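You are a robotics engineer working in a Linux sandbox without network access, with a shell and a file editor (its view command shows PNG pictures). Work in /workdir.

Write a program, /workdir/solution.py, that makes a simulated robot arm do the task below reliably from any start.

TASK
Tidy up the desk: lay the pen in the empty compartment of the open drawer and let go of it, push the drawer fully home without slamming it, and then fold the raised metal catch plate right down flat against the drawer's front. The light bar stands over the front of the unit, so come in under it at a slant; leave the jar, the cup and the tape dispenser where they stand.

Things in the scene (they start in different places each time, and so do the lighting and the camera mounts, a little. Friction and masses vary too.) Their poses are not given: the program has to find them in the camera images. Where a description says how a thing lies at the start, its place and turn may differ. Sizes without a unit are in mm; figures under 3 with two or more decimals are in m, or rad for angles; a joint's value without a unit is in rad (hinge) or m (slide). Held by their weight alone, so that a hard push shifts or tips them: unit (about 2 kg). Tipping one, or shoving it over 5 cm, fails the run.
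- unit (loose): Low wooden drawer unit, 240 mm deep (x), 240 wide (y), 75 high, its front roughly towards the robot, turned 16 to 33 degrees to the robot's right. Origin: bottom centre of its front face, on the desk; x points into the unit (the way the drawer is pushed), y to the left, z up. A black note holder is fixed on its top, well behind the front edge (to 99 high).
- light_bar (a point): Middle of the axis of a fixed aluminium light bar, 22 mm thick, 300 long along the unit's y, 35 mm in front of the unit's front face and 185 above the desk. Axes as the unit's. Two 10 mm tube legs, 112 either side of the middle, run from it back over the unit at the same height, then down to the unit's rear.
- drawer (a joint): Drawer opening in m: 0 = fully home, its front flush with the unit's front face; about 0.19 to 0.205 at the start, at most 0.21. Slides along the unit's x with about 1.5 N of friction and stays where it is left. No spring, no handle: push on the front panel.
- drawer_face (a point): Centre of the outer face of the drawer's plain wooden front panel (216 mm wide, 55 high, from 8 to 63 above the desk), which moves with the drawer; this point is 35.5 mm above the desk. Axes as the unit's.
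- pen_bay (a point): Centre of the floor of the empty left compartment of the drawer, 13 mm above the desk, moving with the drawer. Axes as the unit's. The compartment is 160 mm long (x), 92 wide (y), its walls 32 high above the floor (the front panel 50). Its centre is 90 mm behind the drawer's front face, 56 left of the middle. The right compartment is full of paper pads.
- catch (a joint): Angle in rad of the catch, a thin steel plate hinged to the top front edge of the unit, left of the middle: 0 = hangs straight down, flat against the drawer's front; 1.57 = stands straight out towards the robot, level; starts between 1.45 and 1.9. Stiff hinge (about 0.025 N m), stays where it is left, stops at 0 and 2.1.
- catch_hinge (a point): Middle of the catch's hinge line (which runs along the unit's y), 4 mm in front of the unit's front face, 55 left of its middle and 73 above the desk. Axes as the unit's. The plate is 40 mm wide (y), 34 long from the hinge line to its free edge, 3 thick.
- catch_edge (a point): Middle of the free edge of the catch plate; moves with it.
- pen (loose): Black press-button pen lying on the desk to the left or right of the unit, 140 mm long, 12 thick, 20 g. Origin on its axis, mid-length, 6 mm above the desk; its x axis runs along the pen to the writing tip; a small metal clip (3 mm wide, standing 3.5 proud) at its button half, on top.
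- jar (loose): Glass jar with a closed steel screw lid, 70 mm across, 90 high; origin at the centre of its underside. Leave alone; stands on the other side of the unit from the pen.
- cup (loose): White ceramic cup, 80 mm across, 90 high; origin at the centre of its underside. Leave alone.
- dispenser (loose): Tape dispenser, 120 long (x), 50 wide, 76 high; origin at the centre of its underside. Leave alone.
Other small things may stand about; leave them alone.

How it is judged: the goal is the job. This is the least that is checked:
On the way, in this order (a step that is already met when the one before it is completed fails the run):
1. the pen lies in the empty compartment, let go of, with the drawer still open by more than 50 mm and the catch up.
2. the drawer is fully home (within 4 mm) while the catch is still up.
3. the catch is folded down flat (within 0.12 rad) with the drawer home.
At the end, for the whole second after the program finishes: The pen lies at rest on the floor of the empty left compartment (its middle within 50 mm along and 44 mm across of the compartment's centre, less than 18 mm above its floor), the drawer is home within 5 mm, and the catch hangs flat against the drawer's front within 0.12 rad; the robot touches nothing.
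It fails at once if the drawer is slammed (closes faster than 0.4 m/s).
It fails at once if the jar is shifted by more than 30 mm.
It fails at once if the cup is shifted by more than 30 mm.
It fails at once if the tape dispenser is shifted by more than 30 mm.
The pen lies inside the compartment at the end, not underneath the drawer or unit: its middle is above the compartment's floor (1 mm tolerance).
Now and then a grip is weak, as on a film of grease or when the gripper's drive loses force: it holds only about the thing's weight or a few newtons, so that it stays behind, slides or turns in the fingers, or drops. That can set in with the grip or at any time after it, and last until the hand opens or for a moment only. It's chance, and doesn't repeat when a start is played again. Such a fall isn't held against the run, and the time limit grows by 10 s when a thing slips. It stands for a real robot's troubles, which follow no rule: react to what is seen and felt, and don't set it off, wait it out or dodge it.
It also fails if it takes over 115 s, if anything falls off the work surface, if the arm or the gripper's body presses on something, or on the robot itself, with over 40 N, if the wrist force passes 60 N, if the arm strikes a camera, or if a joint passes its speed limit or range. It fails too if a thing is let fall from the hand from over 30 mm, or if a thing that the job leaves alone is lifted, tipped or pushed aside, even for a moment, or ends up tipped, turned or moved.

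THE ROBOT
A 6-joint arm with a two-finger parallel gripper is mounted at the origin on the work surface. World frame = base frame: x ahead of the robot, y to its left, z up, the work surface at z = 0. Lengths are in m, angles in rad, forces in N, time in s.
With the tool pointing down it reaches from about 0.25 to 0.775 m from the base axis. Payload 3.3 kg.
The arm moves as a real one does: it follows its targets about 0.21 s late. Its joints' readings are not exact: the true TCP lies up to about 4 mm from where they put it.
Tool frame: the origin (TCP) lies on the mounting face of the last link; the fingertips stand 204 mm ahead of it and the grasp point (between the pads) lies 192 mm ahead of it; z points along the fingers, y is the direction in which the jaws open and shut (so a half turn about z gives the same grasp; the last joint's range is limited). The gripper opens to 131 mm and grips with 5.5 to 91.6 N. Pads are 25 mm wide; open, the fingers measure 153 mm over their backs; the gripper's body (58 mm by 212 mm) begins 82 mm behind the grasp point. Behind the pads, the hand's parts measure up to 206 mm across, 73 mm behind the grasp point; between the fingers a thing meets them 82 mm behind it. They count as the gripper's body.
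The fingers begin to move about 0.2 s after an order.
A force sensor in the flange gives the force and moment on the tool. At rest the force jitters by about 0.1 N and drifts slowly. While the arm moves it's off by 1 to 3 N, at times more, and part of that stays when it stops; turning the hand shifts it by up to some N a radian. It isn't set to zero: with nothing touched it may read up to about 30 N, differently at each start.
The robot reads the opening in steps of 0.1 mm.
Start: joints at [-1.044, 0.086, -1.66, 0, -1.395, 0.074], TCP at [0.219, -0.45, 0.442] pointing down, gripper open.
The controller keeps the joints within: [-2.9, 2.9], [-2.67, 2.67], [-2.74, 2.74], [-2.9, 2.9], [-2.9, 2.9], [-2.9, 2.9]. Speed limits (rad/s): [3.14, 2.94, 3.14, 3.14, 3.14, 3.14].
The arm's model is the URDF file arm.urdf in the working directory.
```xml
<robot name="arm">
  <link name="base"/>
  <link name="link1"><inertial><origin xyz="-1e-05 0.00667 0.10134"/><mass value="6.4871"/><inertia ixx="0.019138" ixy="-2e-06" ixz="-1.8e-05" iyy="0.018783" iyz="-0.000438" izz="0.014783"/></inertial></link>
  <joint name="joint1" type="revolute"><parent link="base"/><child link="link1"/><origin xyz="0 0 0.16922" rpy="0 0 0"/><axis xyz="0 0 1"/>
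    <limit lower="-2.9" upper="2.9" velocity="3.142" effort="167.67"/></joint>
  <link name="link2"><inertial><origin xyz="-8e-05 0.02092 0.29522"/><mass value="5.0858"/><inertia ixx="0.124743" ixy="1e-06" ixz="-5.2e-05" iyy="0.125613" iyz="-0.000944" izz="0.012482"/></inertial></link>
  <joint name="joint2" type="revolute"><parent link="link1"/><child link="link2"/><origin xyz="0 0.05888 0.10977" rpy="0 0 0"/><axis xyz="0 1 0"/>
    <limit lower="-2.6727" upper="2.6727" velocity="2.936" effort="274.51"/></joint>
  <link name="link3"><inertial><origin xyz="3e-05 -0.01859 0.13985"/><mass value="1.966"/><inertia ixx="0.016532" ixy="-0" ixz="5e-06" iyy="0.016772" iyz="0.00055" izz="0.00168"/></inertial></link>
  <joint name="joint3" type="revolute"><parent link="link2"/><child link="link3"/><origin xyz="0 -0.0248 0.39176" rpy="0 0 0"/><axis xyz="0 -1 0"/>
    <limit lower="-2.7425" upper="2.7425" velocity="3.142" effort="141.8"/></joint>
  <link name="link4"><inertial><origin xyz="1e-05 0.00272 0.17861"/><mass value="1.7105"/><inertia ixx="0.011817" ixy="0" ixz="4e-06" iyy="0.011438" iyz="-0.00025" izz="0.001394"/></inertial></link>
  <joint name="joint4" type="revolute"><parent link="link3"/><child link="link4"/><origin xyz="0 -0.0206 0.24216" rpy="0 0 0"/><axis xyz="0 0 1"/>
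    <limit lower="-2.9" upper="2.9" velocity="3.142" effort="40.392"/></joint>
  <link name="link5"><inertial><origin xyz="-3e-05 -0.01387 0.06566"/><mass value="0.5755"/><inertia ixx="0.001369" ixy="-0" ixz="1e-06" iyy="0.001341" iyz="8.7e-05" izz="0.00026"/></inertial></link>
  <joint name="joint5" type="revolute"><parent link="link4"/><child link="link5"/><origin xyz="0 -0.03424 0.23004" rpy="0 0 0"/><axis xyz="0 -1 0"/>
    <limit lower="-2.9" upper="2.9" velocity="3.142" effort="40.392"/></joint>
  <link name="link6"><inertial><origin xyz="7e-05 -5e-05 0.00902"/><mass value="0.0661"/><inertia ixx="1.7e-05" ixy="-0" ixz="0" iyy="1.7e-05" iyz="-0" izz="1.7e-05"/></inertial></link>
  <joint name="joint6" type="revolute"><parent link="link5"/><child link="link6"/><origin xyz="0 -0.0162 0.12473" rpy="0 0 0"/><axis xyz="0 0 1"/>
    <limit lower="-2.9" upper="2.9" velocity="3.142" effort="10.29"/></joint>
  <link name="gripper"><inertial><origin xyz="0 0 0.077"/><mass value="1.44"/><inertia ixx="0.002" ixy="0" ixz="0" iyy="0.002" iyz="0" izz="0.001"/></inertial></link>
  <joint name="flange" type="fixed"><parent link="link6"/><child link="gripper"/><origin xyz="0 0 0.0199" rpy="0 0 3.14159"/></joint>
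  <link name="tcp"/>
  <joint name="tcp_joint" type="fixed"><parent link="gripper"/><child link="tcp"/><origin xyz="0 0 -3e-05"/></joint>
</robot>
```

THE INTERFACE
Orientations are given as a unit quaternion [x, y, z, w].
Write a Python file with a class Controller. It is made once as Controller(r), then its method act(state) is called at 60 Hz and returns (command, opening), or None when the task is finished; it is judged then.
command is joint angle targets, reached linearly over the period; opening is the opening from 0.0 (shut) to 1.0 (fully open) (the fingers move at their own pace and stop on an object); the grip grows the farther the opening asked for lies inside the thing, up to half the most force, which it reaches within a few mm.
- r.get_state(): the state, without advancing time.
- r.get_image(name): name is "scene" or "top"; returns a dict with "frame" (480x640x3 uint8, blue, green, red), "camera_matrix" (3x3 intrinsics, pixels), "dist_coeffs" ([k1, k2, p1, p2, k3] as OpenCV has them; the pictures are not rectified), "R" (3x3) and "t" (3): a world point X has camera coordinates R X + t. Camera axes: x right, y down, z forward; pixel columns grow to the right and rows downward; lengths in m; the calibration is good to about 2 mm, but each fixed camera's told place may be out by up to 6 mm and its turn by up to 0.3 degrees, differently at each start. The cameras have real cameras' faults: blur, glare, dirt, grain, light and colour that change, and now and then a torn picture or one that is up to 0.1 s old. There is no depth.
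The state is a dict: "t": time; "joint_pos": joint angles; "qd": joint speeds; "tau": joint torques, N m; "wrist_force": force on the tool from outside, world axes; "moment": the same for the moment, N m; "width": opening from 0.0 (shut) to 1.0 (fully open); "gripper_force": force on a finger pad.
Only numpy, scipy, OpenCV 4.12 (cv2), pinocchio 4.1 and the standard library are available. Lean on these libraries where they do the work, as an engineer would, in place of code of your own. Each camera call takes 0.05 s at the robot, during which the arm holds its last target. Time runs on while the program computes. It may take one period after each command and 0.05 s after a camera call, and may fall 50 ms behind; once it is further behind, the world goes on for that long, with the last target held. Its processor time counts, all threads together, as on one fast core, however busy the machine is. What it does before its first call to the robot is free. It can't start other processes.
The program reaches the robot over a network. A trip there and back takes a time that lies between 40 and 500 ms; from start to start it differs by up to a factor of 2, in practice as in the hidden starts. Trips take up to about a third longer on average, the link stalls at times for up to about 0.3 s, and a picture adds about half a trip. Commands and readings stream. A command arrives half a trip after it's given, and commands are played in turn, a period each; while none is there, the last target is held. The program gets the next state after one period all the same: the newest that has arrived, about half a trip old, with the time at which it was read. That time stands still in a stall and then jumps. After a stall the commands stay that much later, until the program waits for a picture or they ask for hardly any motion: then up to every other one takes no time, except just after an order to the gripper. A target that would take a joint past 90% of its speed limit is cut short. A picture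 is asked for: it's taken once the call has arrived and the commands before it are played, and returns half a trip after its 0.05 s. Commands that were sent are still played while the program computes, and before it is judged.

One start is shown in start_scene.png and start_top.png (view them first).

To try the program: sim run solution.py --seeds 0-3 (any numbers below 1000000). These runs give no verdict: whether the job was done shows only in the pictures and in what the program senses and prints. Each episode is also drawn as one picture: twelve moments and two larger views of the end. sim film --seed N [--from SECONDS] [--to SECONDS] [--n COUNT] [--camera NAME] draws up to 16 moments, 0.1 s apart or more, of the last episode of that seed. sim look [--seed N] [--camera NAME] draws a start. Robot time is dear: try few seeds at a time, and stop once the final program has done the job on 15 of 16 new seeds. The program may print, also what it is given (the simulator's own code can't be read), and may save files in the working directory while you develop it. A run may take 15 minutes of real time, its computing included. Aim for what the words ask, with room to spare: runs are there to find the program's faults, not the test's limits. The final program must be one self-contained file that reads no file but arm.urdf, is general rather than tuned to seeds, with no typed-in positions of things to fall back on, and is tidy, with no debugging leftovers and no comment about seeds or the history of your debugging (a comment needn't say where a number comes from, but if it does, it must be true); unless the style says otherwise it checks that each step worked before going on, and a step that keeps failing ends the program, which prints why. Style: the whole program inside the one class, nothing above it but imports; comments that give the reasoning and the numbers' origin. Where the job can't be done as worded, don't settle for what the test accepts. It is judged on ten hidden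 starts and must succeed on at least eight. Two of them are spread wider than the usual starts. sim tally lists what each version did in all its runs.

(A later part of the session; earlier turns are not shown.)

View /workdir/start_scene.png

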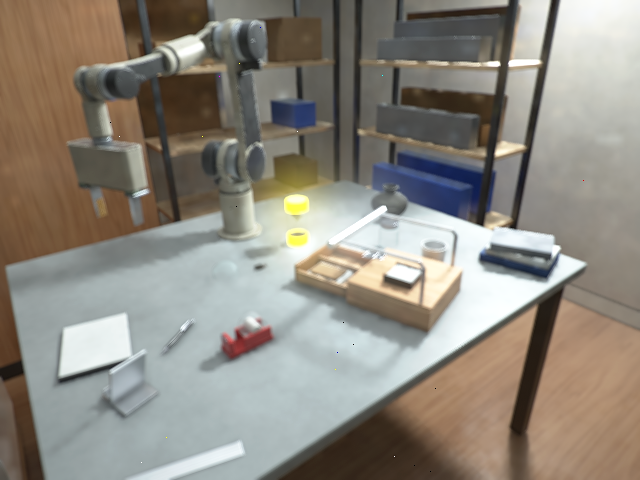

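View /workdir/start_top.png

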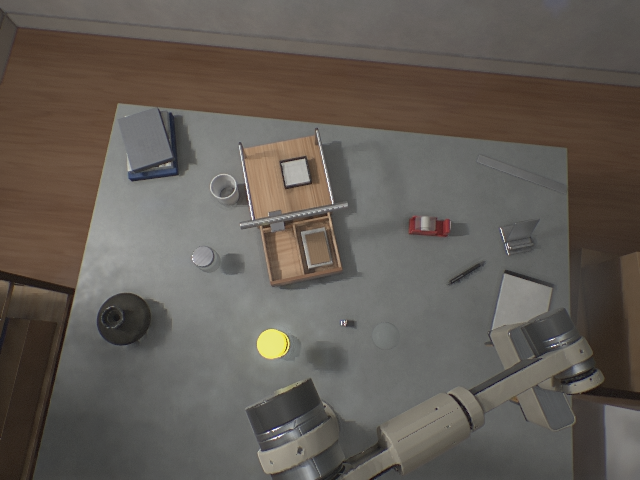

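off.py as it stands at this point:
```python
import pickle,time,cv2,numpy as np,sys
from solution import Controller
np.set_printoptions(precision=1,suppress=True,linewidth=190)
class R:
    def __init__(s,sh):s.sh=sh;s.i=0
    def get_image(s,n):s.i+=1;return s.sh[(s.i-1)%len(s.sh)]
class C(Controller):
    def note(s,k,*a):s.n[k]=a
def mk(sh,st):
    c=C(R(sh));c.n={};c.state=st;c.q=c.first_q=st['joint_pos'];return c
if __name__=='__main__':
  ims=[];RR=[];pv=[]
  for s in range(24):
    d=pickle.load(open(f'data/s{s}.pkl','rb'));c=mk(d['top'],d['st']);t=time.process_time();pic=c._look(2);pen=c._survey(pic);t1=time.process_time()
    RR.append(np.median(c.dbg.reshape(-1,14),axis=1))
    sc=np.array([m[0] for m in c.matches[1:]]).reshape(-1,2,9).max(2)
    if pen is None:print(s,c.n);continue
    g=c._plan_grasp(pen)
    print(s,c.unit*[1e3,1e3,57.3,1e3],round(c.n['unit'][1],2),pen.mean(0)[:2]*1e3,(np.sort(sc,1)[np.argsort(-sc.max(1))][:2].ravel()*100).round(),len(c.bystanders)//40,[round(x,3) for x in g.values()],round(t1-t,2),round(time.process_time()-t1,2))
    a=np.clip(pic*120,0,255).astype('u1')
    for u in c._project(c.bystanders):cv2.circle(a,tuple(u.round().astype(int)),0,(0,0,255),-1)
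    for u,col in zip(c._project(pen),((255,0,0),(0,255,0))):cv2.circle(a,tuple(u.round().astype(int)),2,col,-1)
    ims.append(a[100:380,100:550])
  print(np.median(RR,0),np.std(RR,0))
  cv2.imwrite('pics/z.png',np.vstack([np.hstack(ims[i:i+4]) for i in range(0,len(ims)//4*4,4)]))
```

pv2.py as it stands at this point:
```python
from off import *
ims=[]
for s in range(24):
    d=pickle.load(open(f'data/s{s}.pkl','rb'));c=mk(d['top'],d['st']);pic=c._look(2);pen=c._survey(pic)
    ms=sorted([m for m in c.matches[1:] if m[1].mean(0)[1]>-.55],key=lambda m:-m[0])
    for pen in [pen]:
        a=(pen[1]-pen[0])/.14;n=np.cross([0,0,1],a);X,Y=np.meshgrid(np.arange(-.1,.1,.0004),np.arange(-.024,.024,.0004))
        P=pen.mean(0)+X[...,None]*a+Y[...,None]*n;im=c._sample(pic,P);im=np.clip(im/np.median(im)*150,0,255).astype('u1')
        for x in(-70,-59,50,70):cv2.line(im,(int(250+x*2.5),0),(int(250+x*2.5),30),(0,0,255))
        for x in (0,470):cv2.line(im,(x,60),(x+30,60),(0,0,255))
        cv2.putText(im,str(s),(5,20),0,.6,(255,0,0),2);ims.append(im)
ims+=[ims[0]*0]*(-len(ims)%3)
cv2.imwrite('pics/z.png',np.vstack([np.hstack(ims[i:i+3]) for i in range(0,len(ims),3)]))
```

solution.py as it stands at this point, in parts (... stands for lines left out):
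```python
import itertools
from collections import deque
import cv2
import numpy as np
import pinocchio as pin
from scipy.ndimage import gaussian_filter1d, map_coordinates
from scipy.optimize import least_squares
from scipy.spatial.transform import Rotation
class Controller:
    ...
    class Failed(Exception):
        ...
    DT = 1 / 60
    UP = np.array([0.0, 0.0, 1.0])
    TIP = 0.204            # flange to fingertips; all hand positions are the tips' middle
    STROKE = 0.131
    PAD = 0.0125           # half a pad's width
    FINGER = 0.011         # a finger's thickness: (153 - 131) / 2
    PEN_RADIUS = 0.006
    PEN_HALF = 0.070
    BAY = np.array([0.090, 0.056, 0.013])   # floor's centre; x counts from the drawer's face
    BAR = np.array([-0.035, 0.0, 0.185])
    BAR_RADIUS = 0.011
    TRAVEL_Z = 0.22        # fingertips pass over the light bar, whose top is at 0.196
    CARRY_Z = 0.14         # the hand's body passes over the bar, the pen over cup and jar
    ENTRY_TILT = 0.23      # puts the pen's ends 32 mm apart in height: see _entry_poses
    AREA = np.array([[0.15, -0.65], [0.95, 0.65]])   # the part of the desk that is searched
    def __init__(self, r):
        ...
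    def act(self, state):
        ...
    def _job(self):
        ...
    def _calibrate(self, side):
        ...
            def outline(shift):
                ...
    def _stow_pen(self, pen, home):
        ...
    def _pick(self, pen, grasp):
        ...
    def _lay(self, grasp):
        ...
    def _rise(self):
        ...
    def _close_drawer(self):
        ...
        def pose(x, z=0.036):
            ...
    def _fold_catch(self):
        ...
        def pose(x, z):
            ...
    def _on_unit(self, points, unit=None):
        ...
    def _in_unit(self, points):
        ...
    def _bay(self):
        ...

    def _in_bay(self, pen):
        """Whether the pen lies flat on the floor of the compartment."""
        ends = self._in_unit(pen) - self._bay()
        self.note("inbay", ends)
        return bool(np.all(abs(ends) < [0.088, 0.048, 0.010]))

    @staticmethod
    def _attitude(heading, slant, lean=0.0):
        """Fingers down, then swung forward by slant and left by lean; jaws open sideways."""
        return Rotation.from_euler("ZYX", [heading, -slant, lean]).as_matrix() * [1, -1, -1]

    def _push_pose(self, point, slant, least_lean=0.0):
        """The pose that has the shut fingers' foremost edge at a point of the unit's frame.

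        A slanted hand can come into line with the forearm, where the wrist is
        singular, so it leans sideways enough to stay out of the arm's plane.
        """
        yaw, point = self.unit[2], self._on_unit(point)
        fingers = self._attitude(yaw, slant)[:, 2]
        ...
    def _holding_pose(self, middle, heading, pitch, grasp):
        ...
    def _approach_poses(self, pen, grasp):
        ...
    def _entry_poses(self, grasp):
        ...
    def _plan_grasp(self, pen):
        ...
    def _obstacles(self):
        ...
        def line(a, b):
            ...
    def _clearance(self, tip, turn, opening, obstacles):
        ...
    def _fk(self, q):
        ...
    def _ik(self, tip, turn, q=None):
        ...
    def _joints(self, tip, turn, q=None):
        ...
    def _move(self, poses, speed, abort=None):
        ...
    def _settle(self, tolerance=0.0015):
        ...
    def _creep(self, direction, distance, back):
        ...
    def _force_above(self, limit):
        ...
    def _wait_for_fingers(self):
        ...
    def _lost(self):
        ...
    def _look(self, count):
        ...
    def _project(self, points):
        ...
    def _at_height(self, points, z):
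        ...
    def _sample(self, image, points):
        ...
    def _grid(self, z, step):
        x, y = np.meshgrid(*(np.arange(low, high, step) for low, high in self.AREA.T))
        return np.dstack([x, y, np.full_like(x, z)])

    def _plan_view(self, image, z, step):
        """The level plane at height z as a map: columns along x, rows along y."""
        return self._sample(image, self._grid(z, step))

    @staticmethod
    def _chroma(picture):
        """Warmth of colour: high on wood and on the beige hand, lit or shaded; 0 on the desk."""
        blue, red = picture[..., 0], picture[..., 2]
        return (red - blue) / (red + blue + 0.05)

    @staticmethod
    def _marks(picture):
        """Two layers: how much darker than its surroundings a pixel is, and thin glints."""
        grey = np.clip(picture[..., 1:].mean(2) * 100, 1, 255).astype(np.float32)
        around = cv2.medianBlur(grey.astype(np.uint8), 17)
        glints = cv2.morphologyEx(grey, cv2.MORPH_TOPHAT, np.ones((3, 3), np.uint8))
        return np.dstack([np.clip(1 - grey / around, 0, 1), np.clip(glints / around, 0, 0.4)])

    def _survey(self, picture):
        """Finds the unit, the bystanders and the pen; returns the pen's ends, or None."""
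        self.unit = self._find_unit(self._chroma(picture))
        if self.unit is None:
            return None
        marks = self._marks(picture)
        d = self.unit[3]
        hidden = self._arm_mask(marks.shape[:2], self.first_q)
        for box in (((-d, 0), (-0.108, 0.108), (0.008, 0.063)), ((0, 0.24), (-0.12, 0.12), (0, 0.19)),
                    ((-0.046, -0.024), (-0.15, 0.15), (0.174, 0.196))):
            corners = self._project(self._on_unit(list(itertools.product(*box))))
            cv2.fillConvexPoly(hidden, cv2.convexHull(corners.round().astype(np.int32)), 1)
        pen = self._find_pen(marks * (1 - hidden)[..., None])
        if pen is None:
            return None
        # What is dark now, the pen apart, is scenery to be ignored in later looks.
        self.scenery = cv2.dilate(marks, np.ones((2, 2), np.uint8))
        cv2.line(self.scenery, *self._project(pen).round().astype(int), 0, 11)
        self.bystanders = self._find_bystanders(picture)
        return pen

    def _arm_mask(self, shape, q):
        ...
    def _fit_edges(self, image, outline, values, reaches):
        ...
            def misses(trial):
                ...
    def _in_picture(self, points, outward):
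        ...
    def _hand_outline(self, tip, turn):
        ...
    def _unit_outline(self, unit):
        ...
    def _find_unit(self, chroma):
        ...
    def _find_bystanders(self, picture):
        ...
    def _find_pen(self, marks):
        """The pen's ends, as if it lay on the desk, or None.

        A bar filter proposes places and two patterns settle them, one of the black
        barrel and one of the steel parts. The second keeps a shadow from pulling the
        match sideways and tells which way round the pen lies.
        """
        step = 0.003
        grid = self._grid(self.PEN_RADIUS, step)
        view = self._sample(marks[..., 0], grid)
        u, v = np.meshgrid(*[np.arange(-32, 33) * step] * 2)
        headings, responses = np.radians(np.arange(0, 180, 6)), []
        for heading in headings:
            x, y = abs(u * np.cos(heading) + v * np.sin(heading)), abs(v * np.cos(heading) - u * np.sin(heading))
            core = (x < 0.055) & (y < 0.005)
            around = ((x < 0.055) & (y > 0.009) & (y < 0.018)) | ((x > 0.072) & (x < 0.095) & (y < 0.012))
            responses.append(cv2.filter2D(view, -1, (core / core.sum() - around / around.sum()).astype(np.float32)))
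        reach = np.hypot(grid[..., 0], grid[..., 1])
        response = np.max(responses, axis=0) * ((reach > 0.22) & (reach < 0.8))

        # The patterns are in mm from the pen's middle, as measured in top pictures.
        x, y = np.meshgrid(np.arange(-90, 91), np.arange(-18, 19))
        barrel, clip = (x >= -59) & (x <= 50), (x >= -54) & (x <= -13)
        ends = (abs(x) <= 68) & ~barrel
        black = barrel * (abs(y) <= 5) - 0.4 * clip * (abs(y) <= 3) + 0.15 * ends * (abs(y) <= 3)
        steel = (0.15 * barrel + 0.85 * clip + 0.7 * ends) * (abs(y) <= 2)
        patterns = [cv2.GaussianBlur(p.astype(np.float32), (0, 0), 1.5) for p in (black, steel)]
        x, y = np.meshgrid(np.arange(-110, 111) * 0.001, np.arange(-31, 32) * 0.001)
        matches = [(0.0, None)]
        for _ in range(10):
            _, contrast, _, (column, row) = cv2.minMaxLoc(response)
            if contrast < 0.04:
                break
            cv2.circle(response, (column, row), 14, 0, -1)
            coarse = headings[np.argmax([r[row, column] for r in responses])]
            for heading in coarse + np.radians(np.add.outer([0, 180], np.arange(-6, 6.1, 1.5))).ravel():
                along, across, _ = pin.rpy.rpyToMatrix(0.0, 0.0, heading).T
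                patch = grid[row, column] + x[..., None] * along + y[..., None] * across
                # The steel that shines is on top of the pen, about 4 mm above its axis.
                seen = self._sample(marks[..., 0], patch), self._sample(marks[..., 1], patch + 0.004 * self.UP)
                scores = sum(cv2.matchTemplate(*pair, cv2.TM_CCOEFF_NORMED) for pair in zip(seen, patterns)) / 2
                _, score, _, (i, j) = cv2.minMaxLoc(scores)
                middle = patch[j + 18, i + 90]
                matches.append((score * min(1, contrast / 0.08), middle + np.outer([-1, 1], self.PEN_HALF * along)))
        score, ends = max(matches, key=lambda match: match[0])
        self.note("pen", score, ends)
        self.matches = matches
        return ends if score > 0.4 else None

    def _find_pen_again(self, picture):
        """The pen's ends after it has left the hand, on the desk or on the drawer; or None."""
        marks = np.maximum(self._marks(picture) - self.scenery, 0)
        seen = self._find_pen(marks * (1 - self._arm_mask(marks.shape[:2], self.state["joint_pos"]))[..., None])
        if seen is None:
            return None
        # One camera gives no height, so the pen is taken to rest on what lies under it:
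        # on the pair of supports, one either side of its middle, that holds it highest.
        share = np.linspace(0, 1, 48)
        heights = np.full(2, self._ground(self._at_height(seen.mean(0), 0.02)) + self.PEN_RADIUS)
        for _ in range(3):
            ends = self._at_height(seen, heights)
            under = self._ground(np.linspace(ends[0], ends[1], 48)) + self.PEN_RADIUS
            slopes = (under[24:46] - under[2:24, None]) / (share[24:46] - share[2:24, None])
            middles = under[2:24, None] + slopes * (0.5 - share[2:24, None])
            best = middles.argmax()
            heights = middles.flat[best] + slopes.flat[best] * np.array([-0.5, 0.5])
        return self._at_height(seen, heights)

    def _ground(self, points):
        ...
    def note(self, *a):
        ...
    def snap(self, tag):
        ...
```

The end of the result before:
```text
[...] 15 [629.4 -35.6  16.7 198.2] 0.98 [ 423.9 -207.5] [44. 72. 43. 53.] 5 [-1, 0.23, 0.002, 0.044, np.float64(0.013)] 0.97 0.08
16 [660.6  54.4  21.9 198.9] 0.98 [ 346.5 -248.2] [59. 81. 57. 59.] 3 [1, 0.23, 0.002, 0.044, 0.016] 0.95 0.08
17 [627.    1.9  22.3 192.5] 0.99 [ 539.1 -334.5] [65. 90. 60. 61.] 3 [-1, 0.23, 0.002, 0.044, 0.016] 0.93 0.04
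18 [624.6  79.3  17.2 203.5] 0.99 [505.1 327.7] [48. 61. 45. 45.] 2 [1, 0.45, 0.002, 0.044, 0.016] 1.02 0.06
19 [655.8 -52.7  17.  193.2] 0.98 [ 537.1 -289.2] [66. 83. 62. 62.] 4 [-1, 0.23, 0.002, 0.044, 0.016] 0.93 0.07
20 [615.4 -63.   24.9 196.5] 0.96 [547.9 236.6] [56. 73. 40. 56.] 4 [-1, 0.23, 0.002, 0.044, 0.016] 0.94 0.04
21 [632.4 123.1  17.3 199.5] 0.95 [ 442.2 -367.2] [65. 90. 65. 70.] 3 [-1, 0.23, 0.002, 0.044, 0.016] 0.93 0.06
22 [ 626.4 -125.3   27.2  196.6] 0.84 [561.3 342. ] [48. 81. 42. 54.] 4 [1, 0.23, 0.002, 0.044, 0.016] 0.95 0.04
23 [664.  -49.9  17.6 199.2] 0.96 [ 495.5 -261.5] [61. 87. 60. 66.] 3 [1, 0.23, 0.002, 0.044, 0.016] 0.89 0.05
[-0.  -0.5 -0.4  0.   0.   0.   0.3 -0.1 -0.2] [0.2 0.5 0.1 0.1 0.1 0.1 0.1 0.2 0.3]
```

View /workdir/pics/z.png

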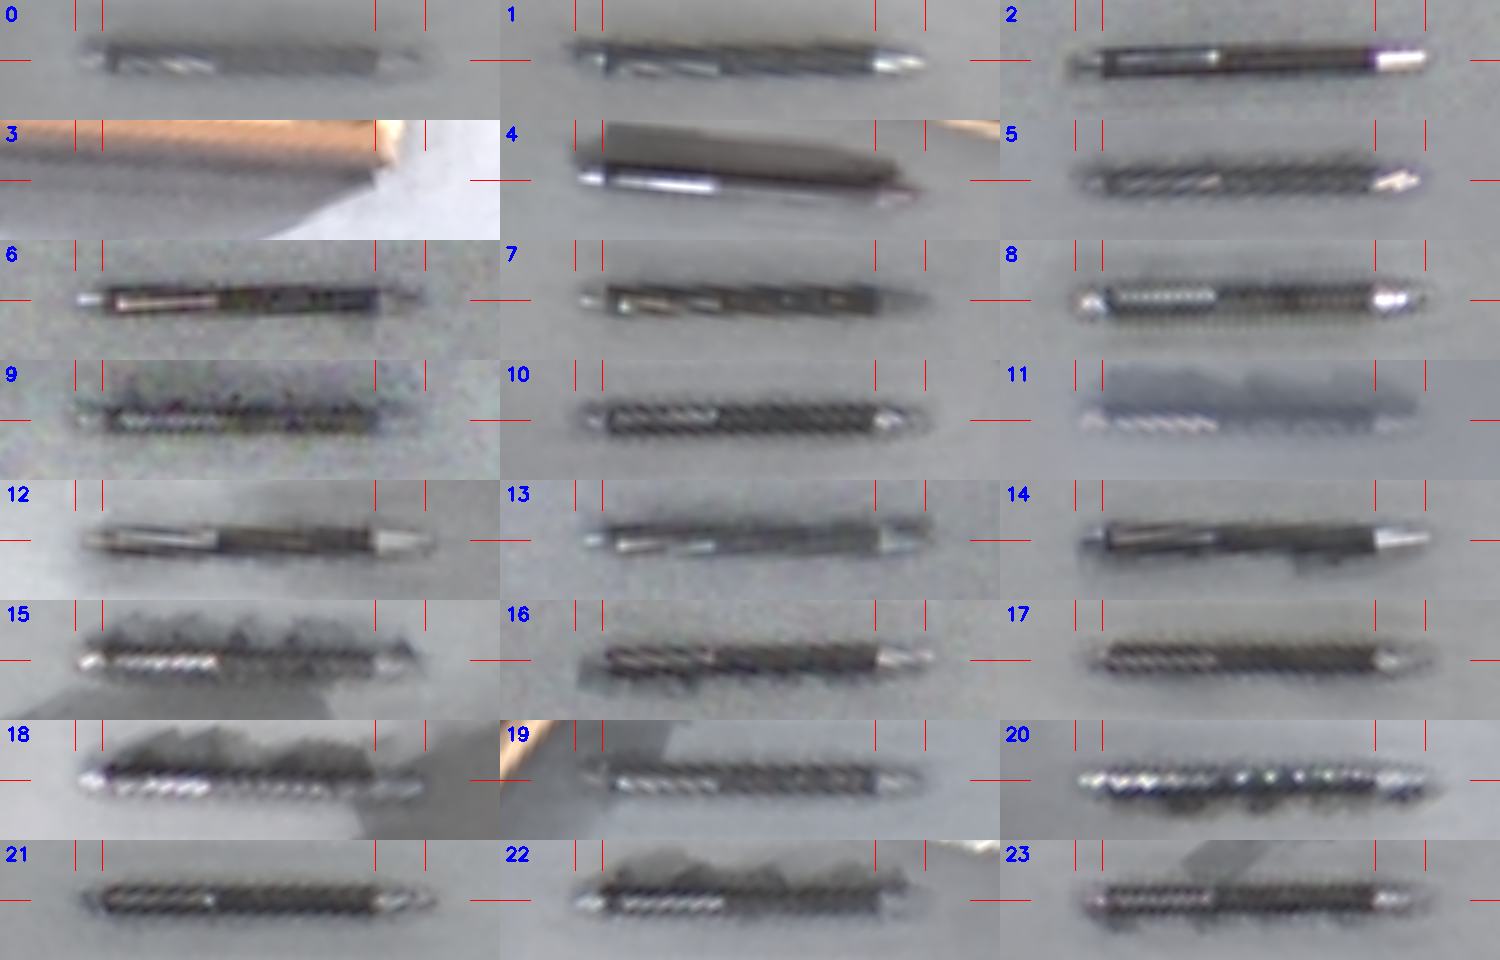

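```bash
cd /workdir; cat > pv3.py <<'E'
from off import *
np.set_printoptions(precision=2)
tr={3:(.52,-.345)}
for s in range(24):
    d=pickle.load(open(f'data/s{s}.pkl','rb'));c=mk(d['top'],d['st']);pic=c._look(2);pen=c._survey(pic);mk_=c._marks(pic);ch=c._chroma(pic)
    T=np.array(tr.get(s,pen.mean(0)[:2]))
    ms=[max(c.matches[1+i:19+i],key=lambda m:m[0]) for i in range(0,len(c.matches)-1,18)]
    ms.sort(key=lambda m:-m[0]);nf=0;nt=0
    for sc,pen in ms:
        true=np.linalg.norm(pen.mean(0)[:2]-T)<.03
        nf+=not true;nt+=true
        if (not true and (nf>2 or sc<.55)) or (true and nt>1):continue
        a=(pen[1]-pen[0])/.14;n=np.cross([0,0,1],a);x,y=np.meshgrid(np.arange(-100,101),np.arange(-30,31))
        P=pen.mean(0)+x[...,None]*a/1e3+y[...,None]*n/1e3;D=c._sample(mk_[...,0],P);G=c._sample(mk_[...,1],P+[0,0,.004]);L=c._sample(pic.mean(2),P);C_=c._sample(ch,P)
        core=(abs(x+4)<52)&(abs(y)<5);clip=(x>-54)&(x<-13)&(abs(y)<3)
        l=[L[(abs(x)<55)&(y*k>20)].mean() for k in(1,-1)]
        print(s,'TRUE ' if true else 'false',round(sc,2),pen.mean(0)[:2],'dark,glint,over,asym,chroma',np.array([D[core].mean(),G[clip].mean(),D[(abs(x+4)>62)&(abs(x+4)<80)&(abs(y)<5)].mean()/D[core].mean(),abs(np.log(l[0]/l[1])),abs(C_[(abs(x)<60)&(abs(y)<18)].mean())]))
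E
python3 pv3.py
```

```text
0 TRUE  0.79 [0.52 0.37] dark,glint,over,asym,chroma [0.22 0.13 0.25 0.04 0.02]
1 TRUE  0.78 [0.4  0.42] dark,glint,over,asym,chroma [0.36 0.11 0.21 0.02 0.01]
2 TRUE  0.85 [0.39 0.37] dark,glint,over,asym,chroma [0.42 0.2  0.16 0.01 0.02]
3 false 0.62 [ 0.47 -0.12] dark,glint,over,asym,chroma [0.17 0.04 0.29 0.01 0.02]
3 TRUE  0.62 [ 0.52 -0.34] dark,glint,over,asym,chroma [0.22 0.36 0.47 0.06 0.03]
4 TRUE  0.68 [0.45 0.22] dark,glint,over,asym,chroma [0.37 0.21 0.14 0.07 0.01]
5 TRUE  0.83 [0.51 0.16] dark,glint,over,asym,chroma [0.36 0.17 0.16 0.01 0.02]
5 false 0.57 [0.46 0.14] dark,glint,over,asym,chroma [0.2  0.17 1.   0.   0.03]
6 TRUE  0.84 [ 0.43 -0.27] dark,glint,over,asym,chroma [0.45 0.26 0.23 0.   0.01]
7 TRUE  0.82 [ 0.46 -0.32] dark,glint,over,asym,chroma [0.43 0.16 0.24 0.01 0.01]
8 TRUE  0.83 [ 0.48 -0.34] dark,glint,over,asym,chroma [0.33 0.23 0.26 0.02 0.02]
9 TRUE  0.78 [ 0.58 -0.43] dark,glint,over,asym,chroma [0.34 0.26 0.19 0.17 0.02]
10 TRUE  0.9 [ 0.43 -0.23] dark,glint,over,asym,chroma [0.45 0.24 0.24 0.   0.02]
10 false 0.57 [ 0.4  -0.29] dark,glint,over,asym,chroma [0.21 0.24 1.26 0.03 0.02]
11 TRUE  0.7 [0.52 0.19] dark,glint,over,asym,chroma [0.2  0.16 0.19 0.03 0.05]
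12 TRUE  0.83 [ 0.37 -0.23] dark,glint,over,asym,chroma [0.39 0.2  0.12 0.06 0.01]
12 false 0.58 [0.68 0.29] dark,glint,over,asym,chroma [0.23 0.15 0.01 0.26 0.07]
13 TRUE  0.75 [0.59 0.19] dark,glint,over,asym,chroma [0.35 0.15 0.24 0.01 0.03]
14 TRUE  0.77 [ 0.37 -0.23] dark,glint,over,asym,chroma [0.45 0.12 0.14 0.   0.02]
15 TRUE  0.72 [ 0.42 -0.21] dark,glint,over,asym,chroma [0.21 0.31 0.36 0.31 0.01]
16 TRUE  0.81 [ 0.35 -0.25] dark,glint,over,asym,chroma [0.44 0.2  0.16 0.03 0.02]
17 TRUE  0.9 [ 0.54 -0.33] dark,glint,over,asym,chroma [0.45 0.22 0.19 0.01 0.01]
17 false 0.58 [ 0.6  -0.37] dark,glint,over,asym,chroma [0.2  0.22 1.26 0.   0.01]
18 TRUE  0.61 [0.51 0.33] dark,glint,over,asym,chroma [0.34 0.18 0.17 0.03 0.02]
19 TRUE  0.83 [ 0.54 -0.29] dark,glint,over,asym,chroma [0.33 0.21 0.21 0.1  0.03]
20 TRUE  0.73 [0.55 0.24] dark,glint,over,asym,chroma [0.32 0.28 0.28 0.05 0.03]
21 TRUE  0.9 [ 0.44 -0.37] dark,glint,over,asym,chroma [0.48 0.22 0.24 0.01 0.02]
21 false 0.58 [ 0.46 -0.43] dark,glint,over,asym,chroma [0.23 0.21 1.11 0.   0.02]
21 false 0.55 [0.42 0.11] dark,glint,over,asym,chroma [0.22 0.03 0.54 0.17 0.01]
22 TRUE  0.81 [0.56 0.34] dark,glint,over,asym,chroma [0.38 0.25 0.16 0.04 0.02]
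23 TRUE  0.87 [ 0.5  -0.26] dark,glint,over,asym,chroma [0.41 0.26 0.21 0.12 0.02]
```

```bash
cd /workdir; python3 - <<'E'
s=open('solution.py').read()
s=s.replace('''        around = cv2.medianBlur(grey.astype(np.uint8), 17)
        glints = cv2.morphologyEx(grey, cv2.MORPH_TOPHAT, np.ones((3, 3), np.uint8))
        return np.dstack([np.clip(1 - grey / around, 0, 1), np.clip(glints / around, 0, 0.4)])
''','''        matt = cv2.morphologyEx(grey, cv2.MORPH_OPEN, np.ones((3, 3), np.uint8))
        around = cv2.medianBlur(matt.astype(np.uint8), 17)
        return np.dstack([np.clip(1 - matt / around, 0, 1), np.clip((grey - matt) / around, 0, 0.4)])
''')
s=s.replace("black = barrel * (abs(y) <= 5) - 0.4 * clip * (abs(y) <= 3) + 0.15 * ends * (abs(y) <= 3)","black = barrel * (abs(y) <= 5) + 0.25 * ends * (abs(y) <= 3)")
s=s.replace('''                scores = sum(cv2.matchTemplate(*pair, cv2.TM_CCOEFF_NORMED) for pair in zip(seen, patterns)) / 2
''','''                scores = sum(self._likeness(*pair) for pair in zip(seen, patterns)) / 2
''').replace("score * min(1, contrast / 0.08), middle","score, middle")
s=s.replace('''    def _find_pen_again(''','''    @staticmethod
    def _likeness(image, pattern):
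        """Normalised correlation, marked down where the pattern is fainter than 0.08."""
        strength = cv2.matchTemplate(image, pattern, cv2.TM_CCOEFF) / (pattern.var() * pattern.size)
        return cv2.matchTemplate(image, pattern, cv2.TM_CCOEFF_NORMED) * np.clip(strength / 0.08, 0, 1)

    def _find_pen_again(''')
s=s.replace('''        pen = self._find_pen(marks * (1 - hidden)''','''        # A pen on the grey desk has no colour, unlike the tape dispenser.
        hidden[cv2.blur(self._chroma(picture), (5, 5)) > 0.15] = 1
        pen = self._find_pen(marks * (1 - hidden)''')
open('solution.py','w').write(s)
E
sed -i 's/sc<.55/sc<.45/' pv3.py; python3 pv3.py; python3 pv2.py
```

View /workdir/pics/z.png

```text
0 TRUE  0.81 [0.52 0.37] dark,glint,over,asym,chroma [0.24 0.13 0.26 0.04 0.02]
0 false 0.56 [0.45 0.39] dark,glint,over,asym,chroma [0.13 0.13 0.85 0.02 0.02]
1 TRUE  0.8 [0.4  0.42] dark,glint,over,asym,chroma [0.4  0.12 0.22 0.02 0.01]
1 false 0.55 [0.34 0.43] dark,glint,over,asym,chroma [0.21 0.13 0.93 0.02 0.01]
2 TRUE  0.86 [0.39 0.37] dark,glint,over,asym,chroma [0.49 0.2  0.2  0.01 0.02]
2 false 0.59 [0.38 0.31] dark,glint,over,asym,chroma [0.27 0.19 0.92 0.   0.02]
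2 false 0.52 [ 0.44 -0.  ] dark,glint,over,asym,chroma [0.25 0.09 0.33 0.03 0.04]
3 TRUE  0.75 [ 0.52 -0.34] dark,glint,over,asym,chroma [0.33 0.36 0.36 0.05 0.03]
3 false 0.56 [ 0.49 -0.35] dark,glint,over,asym,chroma [0.33 0.21 0.37 0.   0.03]
3 false 0.49 [ 0.47 -0.12] dark,glint,over,asym,chroma [0.17 0.04 0.35 0.01 0.02]
4 TRUE  0.69 [0.45 0.22] dark,glint,over,asym,chroma [0.37 0.22 0.17 0.08 0.01]
4 false 0.47 [ 0.3  -0.11] dark,glint,over,asym,chroma [0.2  0.14 0.   0.05 0.02]
5 TRUE  0.86 [0.51 0.16] dark,glint,over,asym,chroma [0.43 0.17 0.17 0.01 0.02]
5 false 0.63 [0.45 0.14] dark,glint,over,asym,chroma [0.25 0.18 0.86 0.   0.03]
6 TRUE  0.86 [ 0.43 -0.26] dark,glint,over,asym,chroma [0.55 0.26 0.18 0.   0.01]
7 TRUE  0.84 [ 0.46 -0.32] dark,glint,over,asym,chroma [0.48 0.16 0.21 0.01 0.01]
8 TRUE  0.86 [ 0.48 -0.34] dark,glint,over,asym,chroma [0.38 0.23 0.33 0.02 0.02]
8 false 0.53 [ 0.43 -0.38] dark,glint,over,asym,chroma [0.18 0.24 1.23 0.02 0.02]
9 TRUE  0.8 [ 0.58 -0.43] dark,glint,over,asym,chroma [0.42 0.27 0.16 0.17 0.02]
10 TRUE  0.92 [ 0.43 -0.23] dark,glint,over,asym,chroma [0.54 0.24 0.21 0.   0.02]
10 false 0.64 [ 0.4  -0.29] dark,glint,over,asym,chroma [0.28 0.24 0.97 0.03 0.02]
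11 TRUE  0.71 [0.52 0.19] dark,glint,over,asym,chroma [0.21 0.16 0.21 0.03 0.05]
12 TRUE  0.85 [ 0.37 -0.23] dark,glint,over,asym,chroma [0.46 0.19 0.15 0.07 0.01]
12 false 0.59 [0.68 0.29] dark,glint,over,asym,chroma [0.25 0.14 0.01 0.26 0.07]
12 false 0.57 [ 0.37 -0.3 ] dark,glint,over,asym,chroma [0.23 0.2  1.03 0.07 0.02]
13 TRUE  0.76 [0.59 0.19] dark,glint,over,asym,chroma [0.4  0.14 0.26 0.   0.03]
13 false 0.53 [0.7  0.29] dark,glint,over,asym,chroma [0.19 0.13 0.02 0.16 0.04]
13 false 0.48 [ 0.61 -0.2 ] dark,glint,over,asym,chroma [0.12 0.05 0.56 0.28 0.02]
14 TRUE  0.78 [ 0.37 -0.23] dark,glint,over,asym,chroma [0.48 0.13 0.16 0.   0.02]
14 false 0.53 [ 0.38 -0.3 ] dark,glint,over,asym,chroma [0.24 0.14 1.02 0.01 0.02]
14 false 0.47 [0.68 0.29] dark,glint,over,asym,chroma [0.19 0.09 0.   0.17 0.04]
15 TRUE  0.79 [ 0.42 -0.21] dark,glint,over,asym,chroma [0.28 0.32 0.26 0.31 0.01]
16 TRUE  0.82 [ 0.35 -0.25] dark,glint,over,asym,chroma [0.49 0.2  0.16 0.03 0.02]
16 false 0.57 [ 0.33 -0.31] dark,glint,over,asym,chroma [0.26 0.2  0.83 0.02 0.02]
17 TRUE  0.91 [ 0.54 -0.33] dark,glint,over,asym,chroma [0.51 0.22 0.19 0.01 0.01]
17 false 0.65 [ 0.6  -0.37] dark,glint,over,asym,chroma [0.27 0.22 0.98 0.   0.01]
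18 TRUE  0.64 [0.51 0.33] dark,glint,over,asym,chroma [0.36 0.18 0.2  0.03 0.02]
19 TRUE  0.84 [ 0.54 -0.29] dark,glint,over,asym,chroma [0.38 0.22 0.19 0.1  0.03]
20 TRUE  0.79 [0.55 0.24] dark,glint,over,asym,chroma [0.43 0.27 0.29 0.05 0.03]
20 false 0.52 [0.6  0.27] dark,glint,over,asym,chroma [0.2  0.27 1.15 0.08 0.03]
21 TRUE  0.9 [ 0.44 -0.37] dark,glint,over,asym,chroma [0.54 0.22 0.26 0.01 0.02]
21 false 0.64 [ 0.46 -0.43] dark,glint,over,asym,chroma [0.32 0.2  0.83 0.   0.02]
22 TRUE  0.83 [0.56 0.34] dark,glint,over,asym,chroma [0.44 0.26 0.18 0.04 0.02]
22 false 0.58 [0.51 0.31] dark,glint,over,asym,chroma [0.25 0.25 0.85 0.03 0.03]
23 TRUE  0.89 [ 0.49 -0.26] dark,glint,over,asym,chroma [0.49 0.26 0.21 0.12 0.02]
23 false 0.62 [ 0.54 -0.31] dark,glint,over,asym,chroma [0.26 0.26 0.89 0.   0.02]
```

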